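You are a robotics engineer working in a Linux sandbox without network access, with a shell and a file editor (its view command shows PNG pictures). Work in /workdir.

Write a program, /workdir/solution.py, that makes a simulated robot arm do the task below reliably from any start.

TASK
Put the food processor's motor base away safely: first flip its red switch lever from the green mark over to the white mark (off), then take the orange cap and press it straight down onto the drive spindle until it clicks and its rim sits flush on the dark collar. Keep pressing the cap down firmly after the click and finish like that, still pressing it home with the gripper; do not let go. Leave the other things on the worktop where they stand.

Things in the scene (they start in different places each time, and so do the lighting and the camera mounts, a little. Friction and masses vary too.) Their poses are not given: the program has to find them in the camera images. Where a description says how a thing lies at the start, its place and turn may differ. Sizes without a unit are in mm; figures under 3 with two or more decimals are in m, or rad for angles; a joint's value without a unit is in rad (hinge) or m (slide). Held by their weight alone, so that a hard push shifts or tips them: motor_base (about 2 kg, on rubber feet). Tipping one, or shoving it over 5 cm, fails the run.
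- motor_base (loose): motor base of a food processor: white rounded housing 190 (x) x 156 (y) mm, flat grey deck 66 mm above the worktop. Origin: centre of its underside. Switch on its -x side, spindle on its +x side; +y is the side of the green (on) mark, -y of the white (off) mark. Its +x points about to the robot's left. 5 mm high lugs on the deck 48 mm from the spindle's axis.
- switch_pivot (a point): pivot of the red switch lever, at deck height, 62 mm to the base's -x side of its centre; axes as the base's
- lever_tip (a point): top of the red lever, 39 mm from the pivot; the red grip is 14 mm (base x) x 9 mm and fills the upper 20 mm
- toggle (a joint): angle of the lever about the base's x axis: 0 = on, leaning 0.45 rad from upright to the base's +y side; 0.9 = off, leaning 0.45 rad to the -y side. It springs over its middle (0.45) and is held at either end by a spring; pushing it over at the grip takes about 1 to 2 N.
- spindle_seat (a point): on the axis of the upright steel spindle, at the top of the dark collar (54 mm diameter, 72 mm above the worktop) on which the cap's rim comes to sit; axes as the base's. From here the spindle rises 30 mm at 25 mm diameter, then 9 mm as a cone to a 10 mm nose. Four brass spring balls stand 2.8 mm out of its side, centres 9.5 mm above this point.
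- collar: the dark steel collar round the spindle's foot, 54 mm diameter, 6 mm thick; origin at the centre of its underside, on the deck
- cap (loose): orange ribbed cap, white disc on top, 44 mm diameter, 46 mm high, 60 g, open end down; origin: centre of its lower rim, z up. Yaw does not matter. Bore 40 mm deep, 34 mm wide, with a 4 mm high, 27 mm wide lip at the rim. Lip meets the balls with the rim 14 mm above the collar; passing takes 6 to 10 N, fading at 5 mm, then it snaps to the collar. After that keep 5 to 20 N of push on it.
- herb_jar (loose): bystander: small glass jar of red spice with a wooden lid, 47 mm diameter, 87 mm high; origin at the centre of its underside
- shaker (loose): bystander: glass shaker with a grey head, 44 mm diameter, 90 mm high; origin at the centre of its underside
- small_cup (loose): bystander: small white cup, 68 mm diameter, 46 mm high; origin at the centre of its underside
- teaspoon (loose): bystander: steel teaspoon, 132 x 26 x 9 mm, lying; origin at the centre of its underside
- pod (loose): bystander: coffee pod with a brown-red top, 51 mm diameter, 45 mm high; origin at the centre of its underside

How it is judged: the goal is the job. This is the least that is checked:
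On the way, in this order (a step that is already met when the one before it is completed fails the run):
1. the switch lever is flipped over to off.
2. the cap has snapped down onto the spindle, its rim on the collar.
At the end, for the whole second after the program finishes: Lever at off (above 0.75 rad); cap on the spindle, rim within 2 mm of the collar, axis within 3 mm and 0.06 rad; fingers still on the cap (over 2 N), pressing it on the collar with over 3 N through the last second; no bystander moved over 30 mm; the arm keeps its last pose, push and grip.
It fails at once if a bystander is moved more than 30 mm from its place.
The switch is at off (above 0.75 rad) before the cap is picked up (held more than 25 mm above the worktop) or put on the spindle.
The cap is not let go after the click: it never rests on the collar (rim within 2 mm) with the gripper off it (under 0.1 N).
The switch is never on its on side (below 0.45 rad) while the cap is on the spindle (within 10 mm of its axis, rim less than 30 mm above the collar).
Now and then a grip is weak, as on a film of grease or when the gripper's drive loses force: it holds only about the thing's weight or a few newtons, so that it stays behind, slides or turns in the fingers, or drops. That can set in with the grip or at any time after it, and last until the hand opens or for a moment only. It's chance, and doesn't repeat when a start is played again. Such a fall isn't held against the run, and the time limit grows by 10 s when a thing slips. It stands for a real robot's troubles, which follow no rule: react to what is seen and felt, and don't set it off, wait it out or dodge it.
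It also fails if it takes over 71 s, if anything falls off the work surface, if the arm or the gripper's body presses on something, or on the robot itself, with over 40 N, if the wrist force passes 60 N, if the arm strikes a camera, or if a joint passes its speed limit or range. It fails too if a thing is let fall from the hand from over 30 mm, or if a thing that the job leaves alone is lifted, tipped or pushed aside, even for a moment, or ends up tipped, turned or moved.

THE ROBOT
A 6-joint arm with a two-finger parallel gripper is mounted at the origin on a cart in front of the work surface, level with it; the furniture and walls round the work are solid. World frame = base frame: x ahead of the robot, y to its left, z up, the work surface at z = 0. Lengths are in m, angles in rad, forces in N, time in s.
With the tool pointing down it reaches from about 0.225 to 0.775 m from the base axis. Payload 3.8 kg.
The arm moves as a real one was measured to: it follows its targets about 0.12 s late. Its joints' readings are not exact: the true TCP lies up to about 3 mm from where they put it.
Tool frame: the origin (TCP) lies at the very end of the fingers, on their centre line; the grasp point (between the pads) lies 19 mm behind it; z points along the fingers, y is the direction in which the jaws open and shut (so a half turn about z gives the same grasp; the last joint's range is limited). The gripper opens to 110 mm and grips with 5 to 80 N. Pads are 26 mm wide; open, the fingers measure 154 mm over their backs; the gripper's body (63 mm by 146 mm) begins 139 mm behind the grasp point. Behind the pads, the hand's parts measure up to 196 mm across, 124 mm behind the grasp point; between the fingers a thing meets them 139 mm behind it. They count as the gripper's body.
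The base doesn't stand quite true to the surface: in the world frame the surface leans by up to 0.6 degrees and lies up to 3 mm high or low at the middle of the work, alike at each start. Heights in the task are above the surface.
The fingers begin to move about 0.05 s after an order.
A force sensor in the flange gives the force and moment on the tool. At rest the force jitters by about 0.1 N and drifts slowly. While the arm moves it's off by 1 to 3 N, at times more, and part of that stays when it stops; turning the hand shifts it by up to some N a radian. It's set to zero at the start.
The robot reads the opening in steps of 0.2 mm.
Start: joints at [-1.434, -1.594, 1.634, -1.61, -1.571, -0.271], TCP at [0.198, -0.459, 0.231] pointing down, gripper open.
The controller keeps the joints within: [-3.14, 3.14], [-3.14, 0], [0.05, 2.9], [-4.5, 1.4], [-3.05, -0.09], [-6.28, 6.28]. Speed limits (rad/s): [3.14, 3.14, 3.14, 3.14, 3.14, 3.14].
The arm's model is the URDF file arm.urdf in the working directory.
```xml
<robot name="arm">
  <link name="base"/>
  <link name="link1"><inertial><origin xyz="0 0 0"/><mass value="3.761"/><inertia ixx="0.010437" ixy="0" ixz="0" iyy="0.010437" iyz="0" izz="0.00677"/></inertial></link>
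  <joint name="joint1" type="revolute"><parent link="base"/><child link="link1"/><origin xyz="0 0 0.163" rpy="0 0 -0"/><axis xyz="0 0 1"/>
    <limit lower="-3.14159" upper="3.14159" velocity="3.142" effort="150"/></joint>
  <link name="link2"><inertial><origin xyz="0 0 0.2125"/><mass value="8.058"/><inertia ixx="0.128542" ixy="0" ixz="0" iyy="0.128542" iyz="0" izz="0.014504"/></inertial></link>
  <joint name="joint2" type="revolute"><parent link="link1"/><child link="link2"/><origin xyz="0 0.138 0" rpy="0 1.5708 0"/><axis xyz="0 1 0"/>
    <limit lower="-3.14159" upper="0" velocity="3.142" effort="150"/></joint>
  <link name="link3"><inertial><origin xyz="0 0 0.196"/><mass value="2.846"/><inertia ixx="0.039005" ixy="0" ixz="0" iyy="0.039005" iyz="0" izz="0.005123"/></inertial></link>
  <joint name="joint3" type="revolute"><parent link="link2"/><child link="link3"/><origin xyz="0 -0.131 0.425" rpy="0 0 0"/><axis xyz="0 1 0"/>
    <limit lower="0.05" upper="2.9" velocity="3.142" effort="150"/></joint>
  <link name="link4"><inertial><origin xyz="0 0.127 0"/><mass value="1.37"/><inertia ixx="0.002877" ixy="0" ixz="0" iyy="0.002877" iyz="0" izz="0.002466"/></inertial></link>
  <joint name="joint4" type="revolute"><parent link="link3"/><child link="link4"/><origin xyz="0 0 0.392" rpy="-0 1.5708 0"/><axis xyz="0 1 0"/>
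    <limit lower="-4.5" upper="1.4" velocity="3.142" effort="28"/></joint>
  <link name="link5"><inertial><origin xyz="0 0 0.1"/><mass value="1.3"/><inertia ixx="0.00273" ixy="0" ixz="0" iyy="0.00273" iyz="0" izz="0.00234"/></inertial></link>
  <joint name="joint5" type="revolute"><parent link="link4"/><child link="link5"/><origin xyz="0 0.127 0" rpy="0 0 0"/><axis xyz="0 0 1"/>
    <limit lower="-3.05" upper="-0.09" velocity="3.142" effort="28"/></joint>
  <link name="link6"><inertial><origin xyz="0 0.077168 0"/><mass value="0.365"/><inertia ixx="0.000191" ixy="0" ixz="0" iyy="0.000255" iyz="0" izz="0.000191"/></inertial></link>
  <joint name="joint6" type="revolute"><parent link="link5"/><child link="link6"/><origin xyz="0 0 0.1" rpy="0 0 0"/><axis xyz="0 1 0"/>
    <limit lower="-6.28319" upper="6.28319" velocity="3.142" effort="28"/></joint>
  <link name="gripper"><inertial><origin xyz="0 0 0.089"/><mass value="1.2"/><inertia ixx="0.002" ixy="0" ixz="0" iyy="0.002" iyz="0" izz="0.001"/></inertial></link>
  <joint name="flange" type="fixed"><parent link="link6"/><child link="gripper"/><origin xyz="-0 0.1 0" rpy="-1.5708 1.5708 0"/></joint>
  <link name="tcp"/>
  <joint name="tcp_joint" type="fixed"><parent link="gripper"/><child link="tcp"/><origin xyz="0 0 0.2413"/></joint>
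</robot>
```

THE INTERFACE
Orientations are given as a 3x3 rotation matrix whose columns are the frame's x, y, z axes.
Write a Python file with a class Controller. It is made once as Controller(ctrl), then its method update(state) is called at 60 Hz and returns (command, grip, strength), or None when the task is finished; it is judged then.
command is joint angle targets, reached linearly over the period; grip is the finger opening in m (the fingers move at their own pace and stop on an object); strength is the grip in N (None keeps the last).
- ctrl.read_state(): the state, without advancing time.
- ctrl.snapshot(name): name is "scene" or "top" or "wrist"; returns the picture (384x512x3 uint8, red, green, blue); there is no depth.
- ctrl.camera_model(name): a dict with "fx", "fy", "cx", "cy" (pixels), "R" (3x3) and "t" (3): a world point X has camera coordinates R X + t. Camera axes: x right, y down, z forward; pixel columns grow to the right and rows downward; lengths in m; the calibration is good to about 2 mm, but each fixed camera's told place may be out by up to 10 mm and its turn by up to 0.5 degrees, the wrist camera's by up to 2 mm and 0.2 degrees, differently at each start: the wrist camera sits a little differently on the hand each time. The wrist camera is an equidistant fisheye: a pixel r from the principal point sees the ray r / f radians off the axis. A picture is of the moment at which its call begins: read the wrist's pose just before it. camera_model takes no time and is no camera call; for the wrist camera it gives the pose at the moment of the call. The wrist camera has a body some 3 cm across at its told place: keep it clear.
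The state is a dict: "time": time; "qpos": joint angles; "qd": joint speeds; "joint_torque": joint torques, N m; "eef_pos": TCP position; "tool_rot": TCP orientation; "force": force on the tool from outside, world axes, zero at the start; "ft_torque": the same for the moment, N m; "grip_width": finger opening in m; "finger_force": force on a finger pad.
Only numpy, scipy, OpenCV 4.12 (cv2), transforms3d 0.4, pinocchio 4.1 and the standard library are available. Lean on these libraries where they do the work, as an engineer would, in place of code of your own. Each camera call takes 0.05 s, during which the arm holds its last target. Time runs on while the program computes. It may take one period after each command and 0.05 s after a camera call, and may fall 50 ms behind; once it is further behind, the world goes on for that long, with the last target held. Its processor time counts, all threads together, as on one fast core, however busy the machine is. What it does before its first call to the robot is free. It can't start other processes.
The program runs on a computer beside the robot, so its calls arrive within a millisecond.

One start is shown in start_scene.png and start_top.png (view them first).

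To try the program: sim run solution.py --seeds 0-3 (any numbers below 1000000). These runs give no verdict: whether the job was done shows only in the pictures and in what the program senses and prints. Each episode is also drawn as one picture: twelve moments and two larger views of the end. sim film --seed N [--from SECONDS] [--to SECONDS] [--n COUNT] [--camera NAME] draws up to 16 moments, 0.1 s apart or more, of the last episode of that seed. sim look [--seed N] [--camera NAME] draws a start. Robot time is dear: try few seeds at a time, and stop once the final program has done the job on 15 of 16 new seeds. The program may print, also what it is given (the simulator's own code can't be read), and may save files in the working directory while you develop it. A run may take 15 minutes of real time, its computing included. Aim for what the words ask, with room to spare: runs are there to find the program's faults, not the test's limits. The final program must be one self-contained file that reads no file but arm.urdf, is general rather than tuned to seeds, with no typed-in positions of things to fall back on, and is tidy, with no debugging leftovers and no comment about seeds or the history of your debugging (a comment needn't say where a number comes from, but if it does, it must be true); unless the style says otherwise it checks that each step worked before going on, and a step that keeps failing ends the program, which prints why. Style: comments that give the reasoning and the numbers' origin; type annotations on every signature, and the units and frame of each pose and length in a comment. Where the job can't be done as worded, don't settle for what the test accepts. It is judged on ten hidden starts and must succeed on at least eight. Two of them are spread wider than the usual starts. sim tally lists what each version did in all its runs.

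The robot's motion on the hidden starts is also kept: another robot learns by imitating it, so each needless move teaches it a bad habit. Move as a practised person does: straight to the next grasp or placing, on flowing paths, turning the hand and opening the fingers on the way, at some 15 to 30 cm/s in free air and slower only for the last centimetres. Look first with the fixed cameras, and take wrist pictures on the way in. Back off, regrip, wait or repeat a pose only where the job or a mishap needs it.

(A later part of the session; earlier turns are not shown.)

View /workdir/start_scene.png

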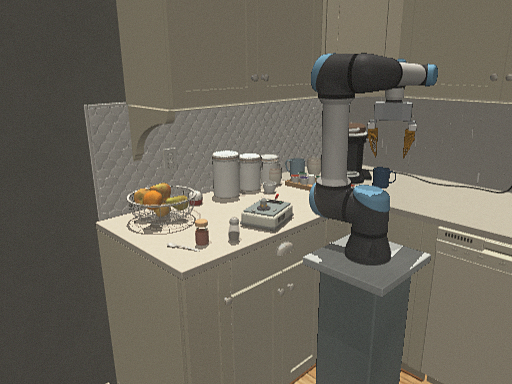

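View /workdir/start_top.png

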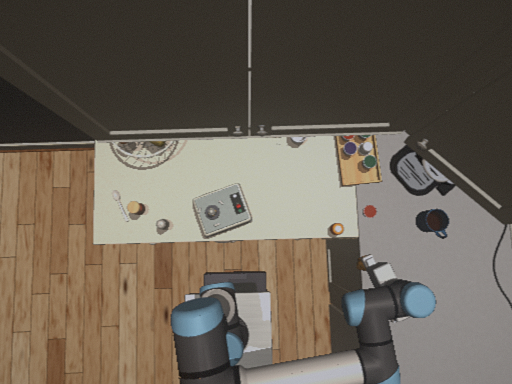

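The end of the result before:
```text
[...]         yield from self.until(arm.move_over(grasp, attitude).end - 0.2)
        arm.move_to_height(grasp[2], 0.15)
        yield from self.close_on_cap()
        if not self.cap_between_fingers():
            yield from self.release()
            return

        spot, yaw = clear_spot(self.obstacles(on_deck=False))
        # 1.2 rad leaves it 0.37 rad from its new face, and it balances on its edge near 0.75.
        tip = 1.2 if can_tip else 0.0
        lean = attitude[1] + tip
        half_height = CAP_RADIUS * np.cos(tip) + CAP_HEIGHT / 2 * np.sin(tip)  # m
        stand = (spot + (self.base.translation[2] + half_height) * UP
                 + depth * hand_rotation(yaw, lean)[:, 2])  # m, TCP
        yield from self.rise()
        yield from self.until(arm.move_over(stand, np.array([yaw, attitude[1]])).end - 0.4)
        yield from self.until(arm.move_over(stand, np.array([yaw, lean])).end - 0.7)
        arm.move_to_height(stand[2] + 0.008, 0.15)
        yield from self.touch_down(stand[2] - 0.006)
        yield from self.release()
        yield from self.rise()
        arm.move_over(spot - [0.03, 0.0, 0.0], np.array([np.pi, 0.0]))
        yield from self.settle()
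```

```bash
cd /workdir && sim run solution.py --seeds 404-409
```

```text
seed 404: ran (11.92 s, 0.16 s of it while the program computed)
  peaks (forces smoothed over 0.04 s; joint_speed as a share of its limit): {'wrist_N': 10.75, 'joint_speed': 0.22}
  printed:
    Done: switch off; cap pressed with 10.9 N, seen at a gap of -1.0 mm and a tilt of 0.021 rad.
seed 405: ran (14.18 s, 0.18 s of it while the program computed)
  peaks (forces smoothed over 0.04 s; joint_speed as a share of its limit): {'wrist_N': 11.58, 'joint_speed': 0.22}
  printed:
    Done: switch off; cap pressed with 11.1 N, seen at a gap of -0.0 mm and a tilt of 0.008 rad.
seed 406: ran (13.41 s, 0.12 s of it while the program computed)
  peaks (forces smoothed over 0.04 s; joint_speed as a share of its limit): {'wrist_N': 11.5, 'joint_speed': 0.24}
  printed:
    Done: switch off; cap pressed with 10.9 N, seen at a gap of -0.1 mm and a tilt of 0.013 rad.
seed 407: ran (13.9 s, 0.15 s of it while the program computed)
  peaks (forces smoothed over 0.04 s; joint_speed as a share of its limit): {'wrist_N': 11.64, 'joint_speed': 0.23}
  printed:
    Done: switch off; cap pressed with 11.7 N, seen at a gap of -0.7 mm and a tilt of 0.011 rad.
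seed 408: ran (12.67 s, 0.12 s of it while the program computed)
  peaks (forces smoothed over 0.04 s; joint_speed as a share of its limit): {'wrist_N': 10.82, 'joint_speed': 0.24}
  printed:
    Done: switch off; cap pressed with 11.6 N, seen at a gap of -0.4 mm and a tilt of 0.023 rad.
seed 409: ran (13.43 s, 0.17 s of it while the program computed)
  peaks (forces smoothed over 0.04 s; joint_speed as a share of its limit): {'wrist_N': 11.38, 'joint_speed': 0.24}
  printed:
    Done: switch off; cap pressed with 11.5 N, seen at a gap of -2.4 mm and a tilt of 0.023 rad.
seed 404 drawn, picture: /workdir/pics/film_44_404.png
seed 405 drawn, picture: /workdir/pics/film_44_405.png
seed 406 drawn, picture: /workdir/pics/film_44_406.png
seed 407 drawn, picture: /workdir/pics/film_44_407.png
seed 408 drawn, picture: /workdir/pics/film_44_408.png
seed 409 drawn, picture: /workdir/pics/film_44_409.png
6 run
```

View /workdir/pics/film_44_409.png

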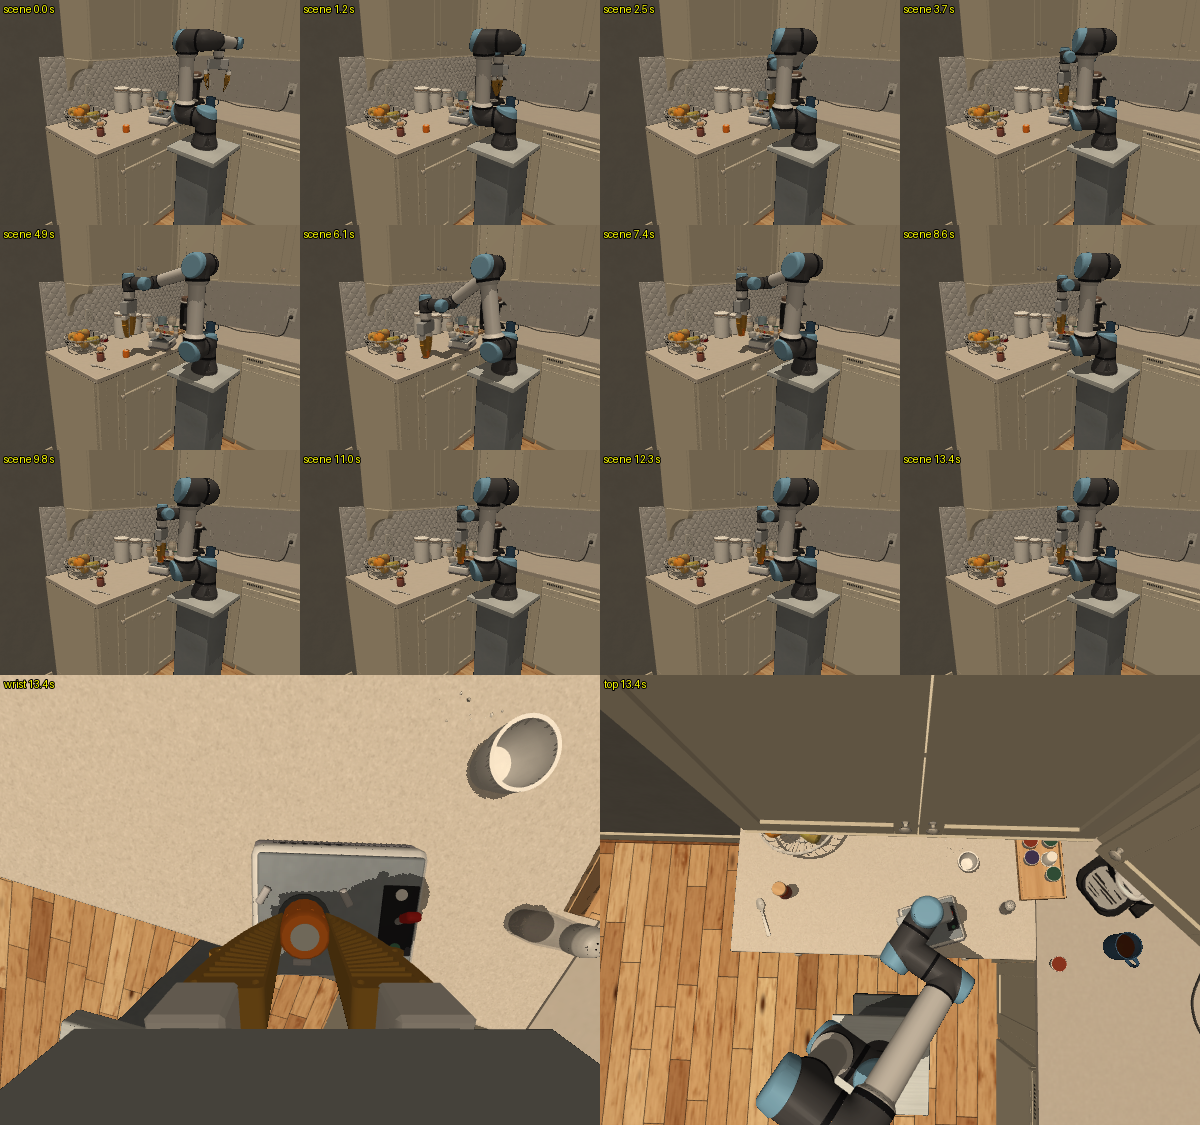

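```bash
cd /workdir && sim run solution.py --seeds 410-415; sim film --seed 409 --from 2.0 --to 4.4 --n 9 --camera wrist
```

```text
seed 410: ran (12.93 s, 0.25 s of it while the program computed)
  peaks (forces smoothed over 0.04 s; joint_speed as a share of its limit): {'wrist_N': 11.55, 'joint_speed': 0.23}
  printed:
    Done: switch off; cap pressed with 11.3 N, seen at a gap of -0.3 mm and a tilt of 0.016 rad.
seed 411: ran (15.85 s, 0.15 s of it while the program computed)
  peaks (forces smoothed over 0.04 s; joint_speed as a share of its limit): {'wrist_N': 10.64, 'joint_speed': 0.24}
  printed:
    At 6.4 s the grip went weak.
    Done: switch off; cap pressed with 11.3 N, seen at a gap of -1.1 mm and a tilt of 0.015 rad.
seed 412: ran (12.37 s, 0.17 s of it while the program computed)
  peaks (forces smoothed over 0.04 s; joint_speed as a share of its limit): {'wrist_N': 10.79, 'joint_speed': 0.26}
  printed:
    Done: switch off; cap pressed with 11.3 N, seen at a gap of 1.1 mm and a tilt of 0.009 rad.
seed 413: ran (13.39 s, 0.19 s of it while the program computed)
  peaks (forces smoothed over 0.04 s; joint_speed as a share of its limit): {'wrist_N': 11.29, 'joint_speed': 0.25}
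  printed:
    Done: switch off; cap pressed with 11.3 N, seen at a gap of -0.2 mm and a tilt of 0.012 rad.
seed 414: ran (13.27 s, 0.12 s of it while the program computed)
  peaks (forces smoothed over 0.04 s; joint_speed as a share of its limit): {'wrist_N': 11.54, 'joint_speed': 0.22}
  printed:
    Done: switch off; cap pressed with 11.7 N, seen at a gap of 0.3 mm and a tilt of 0.007 rad.
seed 415: ran (16.38 s, 0.13 s of it while the program computed)
  peaks (forces smoothed over 0.04 s; joint_speed as a share of its limit): {'wrist_N': 11.1, 'joint_speed': 0.24}
  printed:
    At 9.4 s the grip gave way on the spindle.
    At 11.6 s the grip gave way on the spindle.
    Done: switch off; cap pressed with 10.7 N, seen at a gap of -0.5 mm and a tilt of 0.005 rad.
seed 410 drawn, picture: /workdir/pics/film_50_410.png
seed 411 drawn, picture: /workdir/pics/film_50_411.png
seed 412 drawn, picture: /workdir/pics/film_50_412.png
seed 413 drawn, picture: /workdir/pics/film_50_413.png
seed 414 drawn, picture: /workdir/pics/film_50_414.png
seed 415 drawn, picture: /workdir/pics/film_50_415.png
6 run
picture: /workdir/pics/part_2_409.png
```

View /workdir/pics/part_2_409.png

View /workdir/pics/film_50_415.png

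```bash
cd /workdir && sim tally; sim film --seed 415 --from 8.8 --to 15.5 --n 16 --camera wrist
```

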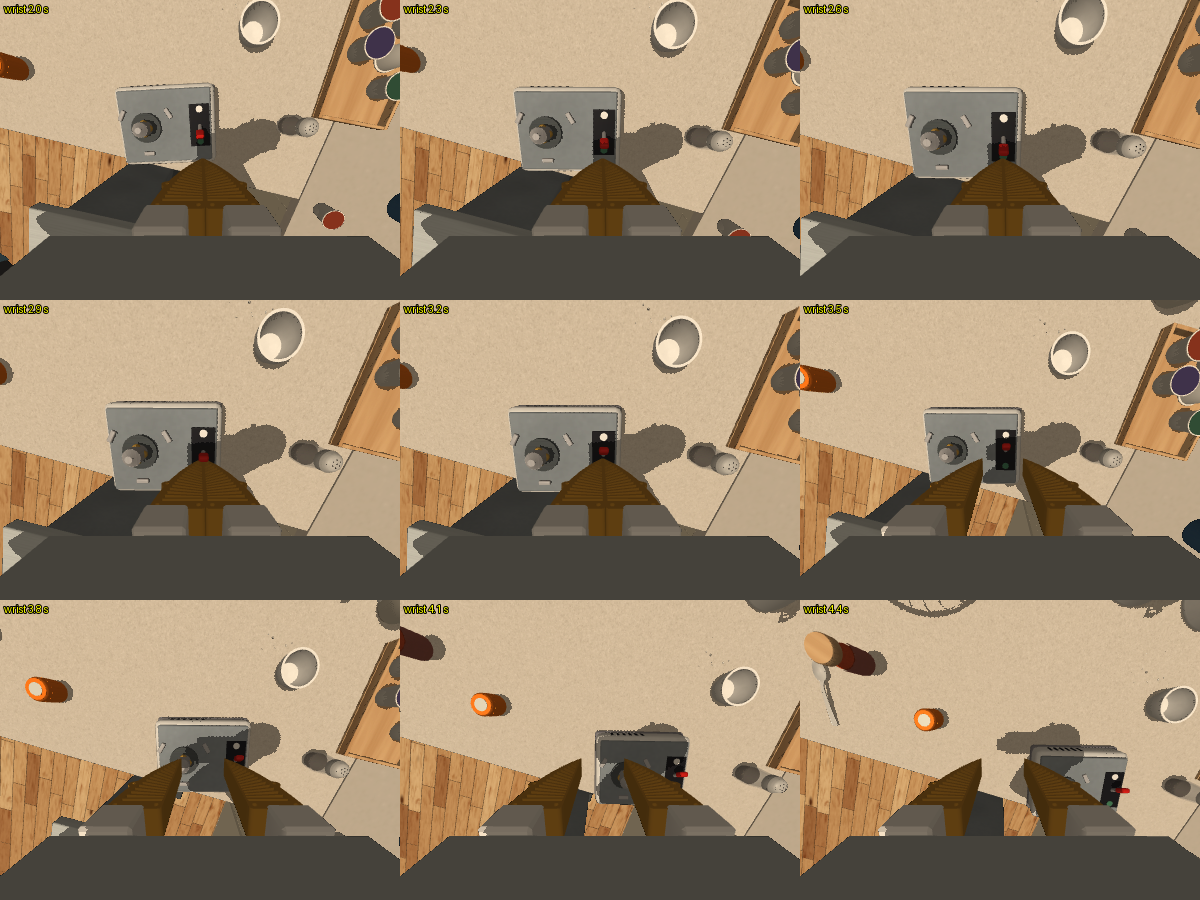

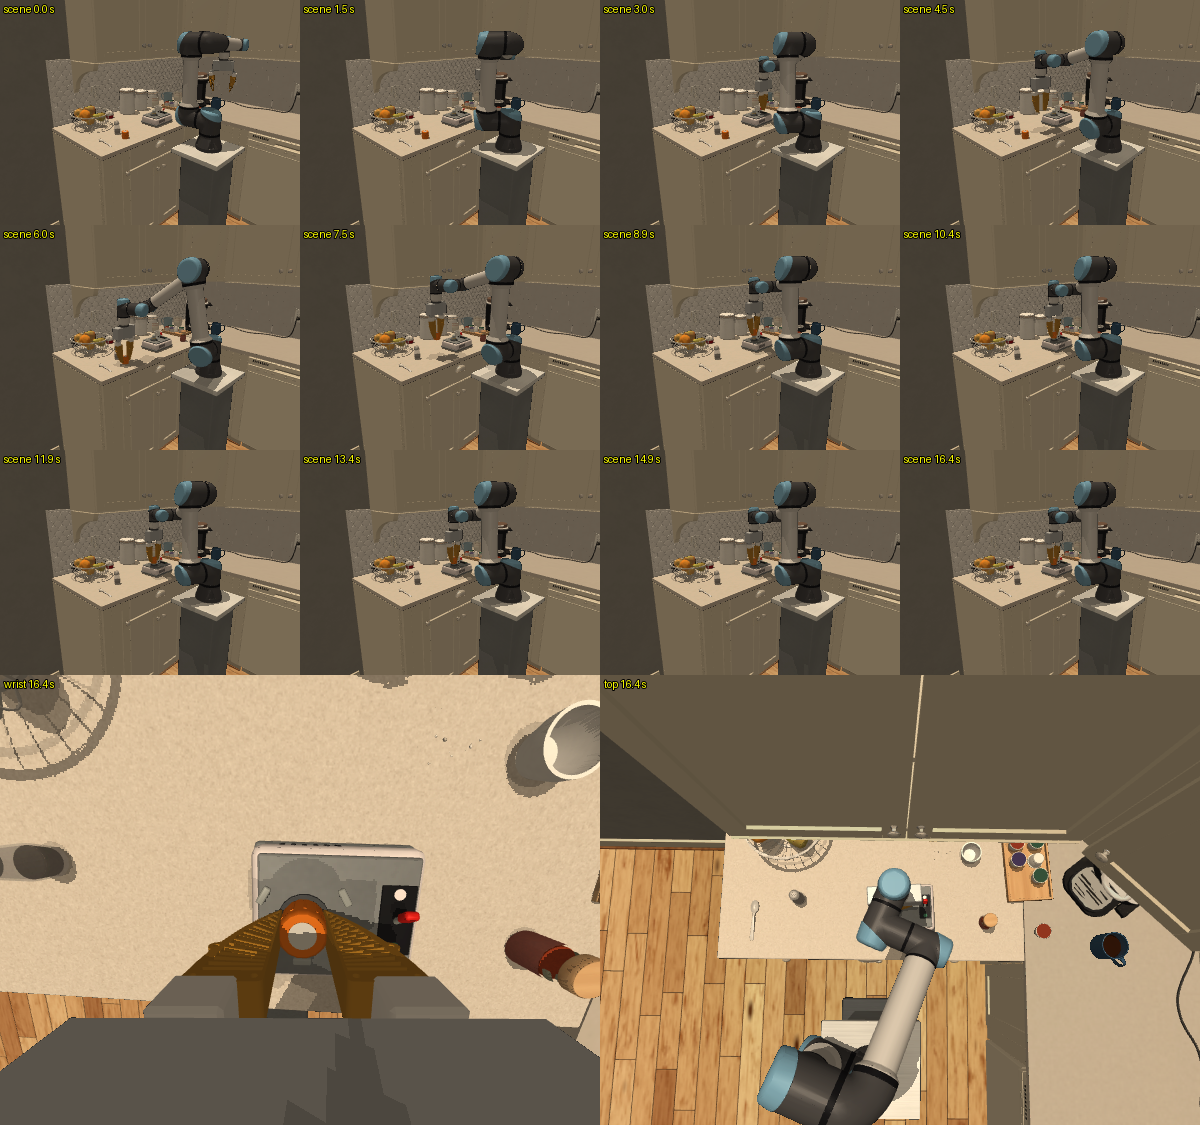

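```text
versions 1-5: 8 runs
version 6, dev/cur.py: 1 runs, on seeds 2; peak wrist force 10 N, highest fall 798 mm, largest shift of a thing to be left alone 0 mm
version 7, dev/cur.py: 1 runs, on seeds 1; peak wrist force 8 N, highest fall 0 mm, largest shift of a thing to be left alone 0 mm
version 8, dev/cur.py: 1 runs, on seeds 3; peak wrist force 12 N, highest fall 0 mm, largest shift of a thing to be left alone 0 mm
version 9, dev/cur.py: 1 runs, on seeds 7; peak wrist force 10 N, highest fall 25 mm, largest shift of a thing to be left alone 0 mm
version 10, dev/cur.py: 1 runs, on seeds 5; peak wrist force 4 N, highest fall 42 mm, largest shift of a thing to be left alone 0 mm
version 11, dev/cur.py: 1 runs, on seeds 5; peak wrist force 11 N, highest fall 28 mm, largest shift of a thing to be left alone 0 mm
version 12, solution.py: 10 runs, on seeds 100-109; peak wrist force 12 N, highest fall 2 mm, largest shift of a thing to be left alone 0 mm
version 13, dev/cur.py: 1 runs, on seeds 106; peak wrist force 3 N, highest fall 0 mm, largest shift of a thing to be left alone 0 mm
version 14, dev/cur.py: 3 runs, on seeds 106,221,233; peak wrist force 11 N, highest fall 0 mm, largest shift of a thing to be left alone 0 mm
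version 15, solution.py: 5 runs, on seeds 300-304; peak wrist force 12 N, highest fall 1 mm, largest shift of a thing to be left alone 0 mm
version 16, dev/cur.py: 1 runs, on seeds 8; peak wrist force 12 N, highest fall 0 mm, largest shift of a thing to be left alone 0 mm
version 17, solution.py as it stands: 16 runs, on seeds 400-415; peak wrist force 12 N, highest fall 2 mm, largest shift of a thing to be left alone 0 mm
picture: /workdir/pics/part_3_415.png
```

View /workdir/pics/part_3_415.png

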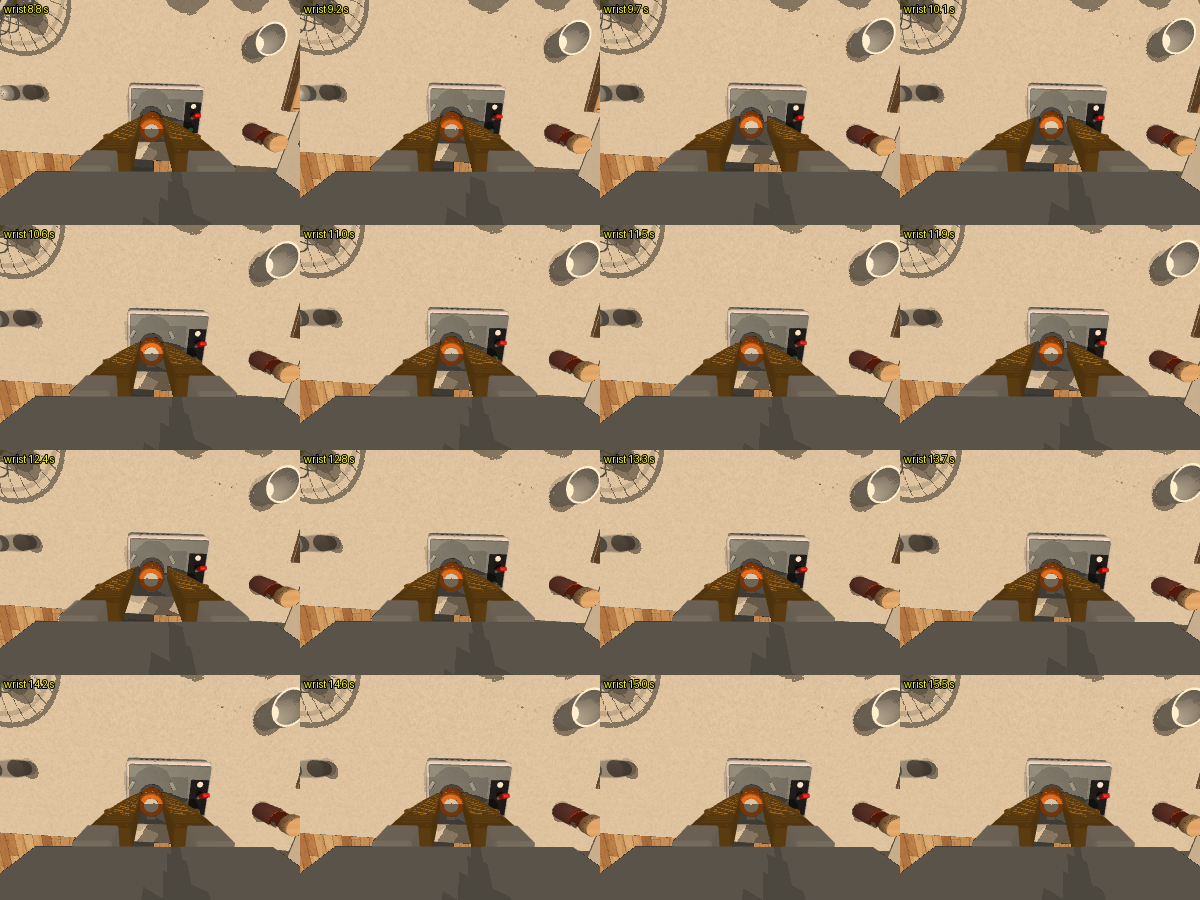

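```bash
cd /workdir && ls -t dev/*.pkl | head -3; cat dev/show.py | head -40; sim film --seed 415 --from 8.4 --to 9.4 --n 4 --camera wrist; sim film --seed 415 --from 10.6 --to 11.6 --n 4 --camera wrist
```

```text
dev/log_243198.pkl
dev/log_241416.pkl
dev/log_241077.pkl
import sys,pickle,glob,os,cv2,numpy as np
f=sys.argv[1] if sys.argv[1]!='-' else max(glob.glob('dev/log_*'),key=os.path.getmtime)
P,L=pickle.load(open(f,'rb'));t0,t1,k=float(sys.argv[2]),float(sys.argv[3]),int(sys.argv[4])
np.set_printoptions(suppress=True,linewidth=200)
for st,p,o in [l for l in L if t0<=l[0]['time']<=t1][::k]: print('%.2f'%st['time'],(p*1e3).round(1),(st['eef_pos']*1e3).round(2),st['force'].round(1),'%.1f %.1f %.1f'%(o*1e3,st['grip_width']*1e3,st['finger_force']))
ims=[cv2.putText(np.ascontiguousarray(p[2][...,::-1]),'%.2f'%p[0]['time'],(5,20),0,.7,(255,0,0),2) for p in P]; ims+=[ims[0]*0]*(-len(ims)%4)
cv2.imwrite('m.png',np.vstack([np.hstack(ims[i:i+4]) for i in range(0,len(ims),4)]))
picture: /workdir/pics/part_4_415.png
picture: /workdir/pics/part_5_415.png
```

```bash
cd /workdir && python3 dev/show.py - 8 16 8
```

View /workdir/pics/part_4_415.png

View /workdir/pics/part_5_415.png

```text
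8.01 [464.  103.7 141.8] [464.77 106.67 143.36] [8.3 0.9 0.2] 30.0 41.4 60.0
8.14 [461.8 103.  132.3] [463.94 103.87 140.74] [8.2 1.2 0.2] 30.0 41.4 60.0
8.28 [461.2 102.8 124.8] [461.95 103.08 132.09] [ 8.7  1.7 -0.6] 30.0 41.4 60.0
8.41 [461.2 102.8 121.4] [461.17 102.83 125.11] [ 8.9  1.1 -1.1] 30.0 41.4 60.0
8.54 [461.2 102.8 119. ] [461.14 102.81 121.41] [ 8.5  1.7 -0.3] 30.0 41.4 60.0
8.68 [461.2 102.8 116.6] [461.13 102.81 118.88] [ 8.9  1.4 -0.5] 30.0 41.4 60.0
8.81 [461.2 102.8 113.9] [461.16 102.8  116.49] [ 9.   1.8 -0.3] 30.0 41.4 60.0
8.94 [461.2 102.8 109.9] [461.22 102.79 113.65] [ 9.1  1.5 -0.5] 30.0 41.4 60.0
9.12 [461.2 102.8 107. ] [461.13 102.83 108.6 ] [ 9.1  0.3 -0.7] 30.0 41.4 60.0
9.26 [461.2 102.8 103.4] [461.23 102.77 106.55] [ 8.5  1.9 -0.3] 30.0 43.3 4.1
9.44 [461.2 102.8 101.6] [461.11 102.79 102.43] [ 8.5  1.3 -1.5] 30.0 43.6 2.5
9.57 [459.8 102.4 100.5] [460.98 102.74 101.53] [ 8.5  1.8 -0.2] 30.0 43.6 2.5
9.71 [457.8 101.9  98.8] [459.68 102.36 100.34] [ 8.4  1.1 -0. ] 30.0 43.6 2.5
9.84 [456.4 101.5  97.6] [457.96 101.93  98.85] [10.1  2.4  2.2] 30.0 43.6 2.5
9.97 [456.4 101.5  97.6] [456.99 101.68  98.14] [10.1  2.5  3.2] 30.0 43.6 2.6
10.11 [456.4 101.5  97.6] [456.67 101.56  97.9 ] [8.4 1.6 0. ] 62.0 48.4 0.0
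10.24 [456.4 101.5  97.6] [456.38 101.5   97.64] [8.8 1.3 0. ] 62.0 61.2 0.0
10.38 [456.4 101.5  97.6] [456.34 101.54  97.61] [8.7 1.4 0.1] 62.0 62.0 0.0
10.56 [456.5 101.6  97.7] [456.38 101.51  97.62] [ 8.6  1.3 -0.1] 62.0 62.0 0.0
10.69 [460.  103.4 100.2] [456.9  101.82  98.01] [7.9 1.7 0. ] 62.0 62.0 0.0
10.82 [461.5 104.2 101.2] [459.98 103.37 100.16] [8.6 1.6 0. ] 62.0 62.0 0.0
10.96 [461.5 104.2 101.2] [461.32 104.06 101.08] [8.7 1.  0.1] 30.0 57.2 0.0
11.14 [461.8 104.3 101.2] [461.53 104.08 101.23] [8.7 0.2 0.4] 30.0 43.1 5.0
11.28 [463.5 104.8 101.2] [462.01 104.23 101.23] [8.1 0.5 0.9] 30.0 43.1 5.0
11.41 [463.8 104.9 101.2] [463.24 104.53 101.18] [ 7.4 -0.3  1. ] 30.0 43.1 5.0
11.59 [463.8 104.9 101.2] [463.59 104.65 101.14] [ 6.7 -0.5  1.1] 30.0 43.1 5.0
11.72 [464.6 105.1 101.2] [463.7  104.71 101.14] [ 6.6 -0.6  1. ] 30.0 43.1 5.0
11.86 [465.1 105.3 101.2] [464.43 104.92 101.2 ] [ 6.5 -0.9  1.4] 30.0 43.1 5.0
11.99 [465.1 105.3 101.2] [464.83 105.02 101.18] [ 6.2 -0.7  1.2] 30.0 43.1 5.0
12.22 [465.  105.3 101.1] [464.83 105.   101.2 ] [ 5.7 -0.9  2.2] 30.0 41.1 60.0
12.41 [464.9 105.2  99. ] [464.93 104.92 100.83] [ 5.1 -1.8  5.4] 30.0 41.1 60.0
12.54 [464.7 105.1  97.3] [464.87 104.77  99.29] [ 4.1 -1.6  9.4] 30.0 41.1 60.0
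12.68 [464.5 104.9  95.8] [464.88 104.74  97.66] [ 8.8 -0.7  3.1] 30.0 41.4 27.3
12.81 [464.5 104.9  94.1] [464.79 104.69  95.98] [ 9.5 -0.4  2.6] 30.0 41.6 23.3
12.99 [464.5 104.9  93.9] [464.67 104.7   94.25] [ 8.8  1.3 -0.3] 62.0 46.4 0.0
13.12 [464.5 104.9  93.9] [464.49 104.86  93.96] [ 8.9  1.1 -0.1] 62.0 60.9 0.0
13.26 [464.5 104.9  93.9] [464.48 104.86  93.9 ] [ 9.   1.3 -0.3] 62.0 62.0 0.0
13.44 [464.4 104.8  94.1] [464.5  104.84  93.93] [8.7 1.5 0.1] 62.0 62.0 0.0
13.57 [462.3 104.4  98.6] [464.08 104.77  94.62] [ 8.8  1.4 -0.1] 62.0 62.0 0.0
13.71 [461.5 104.2 100.5] [462.39 104.4   98.49] [ 8.5  1.4 -0.3] 62.0 62.0 0.0
13.84 [461.5 104.2 100.5] [461.68 104.2  100.3 ] [ 8.6  1.7 -0. ] 30.0 57.2 0.0
14.03 [461.3 104.1 100.5] [461.49 104.2  100.48] [ 9.3  1.6 -0.2] 30.0 43.1 5.0
14.16 [460.4 103.9 100.5] [461.27 104.05 100.54] [ 8.9  1.2 -0.6] 30.0 43.1 5.0
14.29 [460.3 103.8 100.5] [460.6  103.88 100.53] [ 9.9  1.6 -0.4] 30.0 43.1 5.0
14.47 [460.3 103.8 100.5] [460.44 103.84 100.6 ] [10.   1.8 -0.1] 30.0 43.1 5.0
14.71 [460.3 103.8  99.5] [460.46 103.83 100.61] [9.9 1.6 0.2] 30.0 39.8 60.0
14.84 [460.3 103.8  97.3] [460.69 103.8   99.59] [9.2 1.7 4.5] 30.0 39.8 60.0
14.97 [460.3 103.8  95.4] [460.86 103.76  97.77] [8.8 1.3 7.4] 30.0 39.8 60.0
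15.11 [460.3 103.8  93.9] [460.85 103.69  96.03] [8.9 0.8 5.2] 30.0 39.8 60.0
15.24 [460.3 103.8  92.4] [460.64 103.62  94.18] [ 8.5 -0.1  3. ] 30.0 39.8 60.0
15.38 [460.4 103.8  91.1] [460.47 103.6   92.47] [ 9.6  0.2 -1.6] 30.0 39.8 60.0
15.51 [460.4 103.8  90.4] [460.32 103.6   91.04] [ 9.1  0.5 -1.7] 30.0 39.8 60.0
15.64 [460.4 103.8  89.9] [460.23 103.65  90.28] [ 9.   0.5 -2.3] 30.0 39.8 60.0
15.78 [460.4 103.7  89.3] [460.19 103.64  89.66] [ 9.  -0.1 -2.6] 30.0 39.8 60.0
15.91 [460.4 103.7  88.7] [460.22 103.59  89.11] [ 8.7  0.2 -1.2] 30.0 39.8 60.0
```

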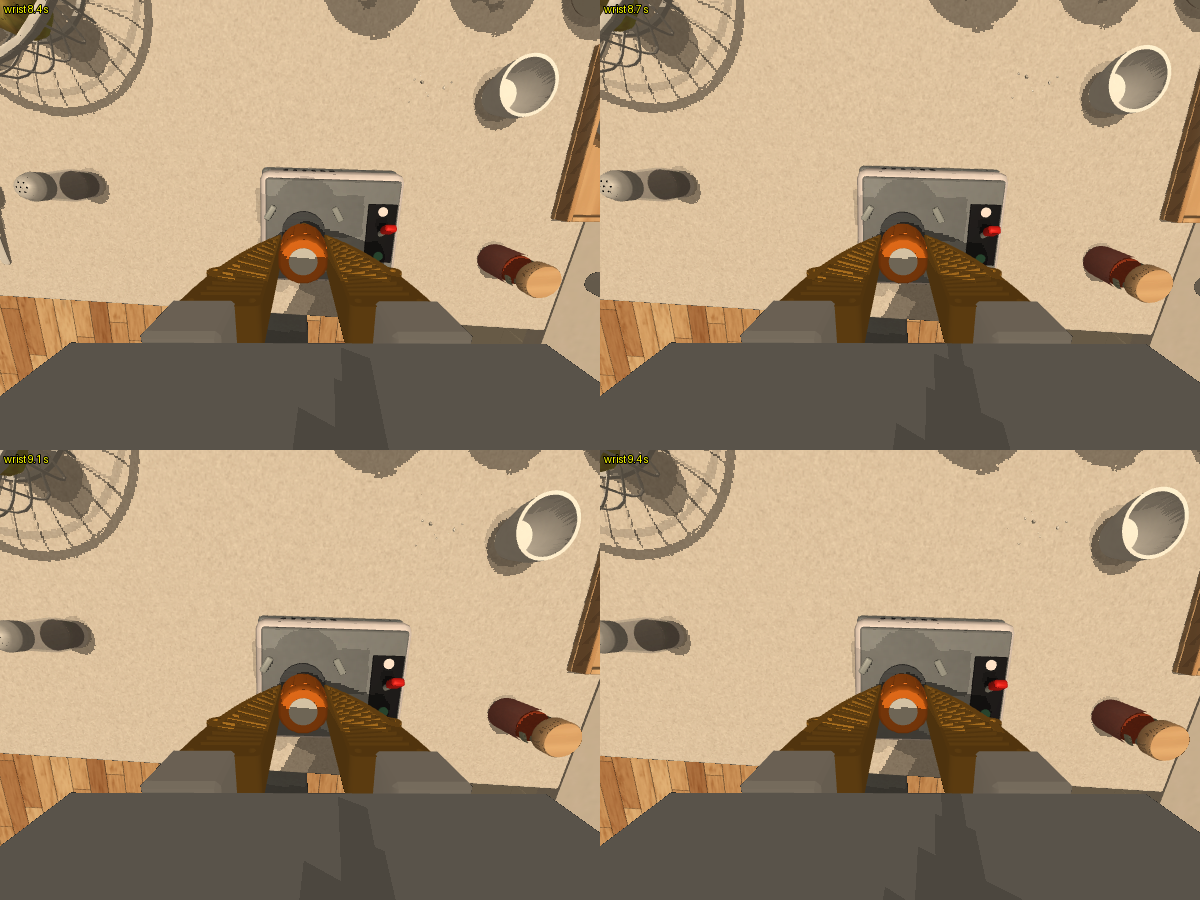

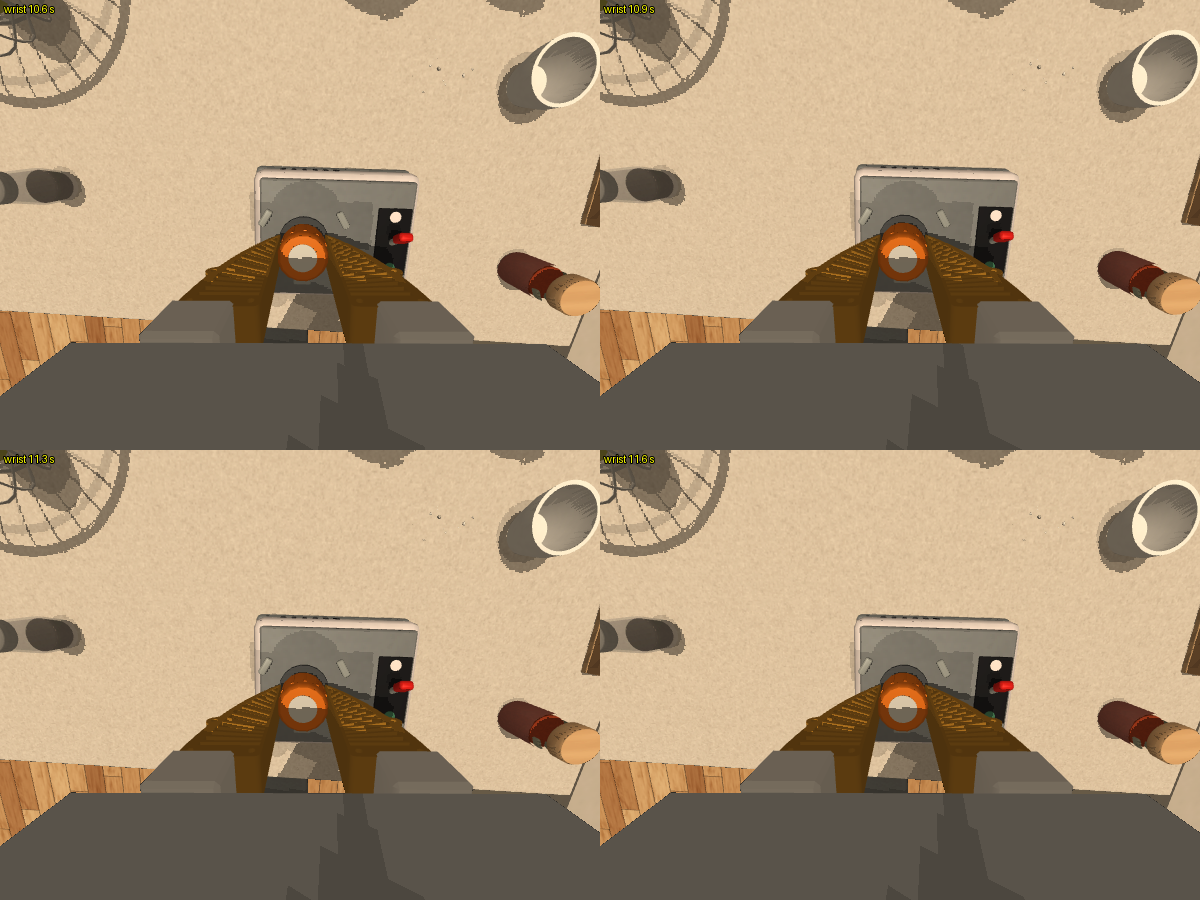

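```bash
cd /workdir && rm -f m.png m2.png && md5sum solution.py && sim tally | tail -1
```

```text
02b8869c626e4f596a61f3f9b1da539f  solution.py
version 17, solution.py as it stands: 16 runs, on seeds 400-415; peak wrist force 12 N, highest fall 2 mm, largest shift of a thing to be left alone 0 mm
```

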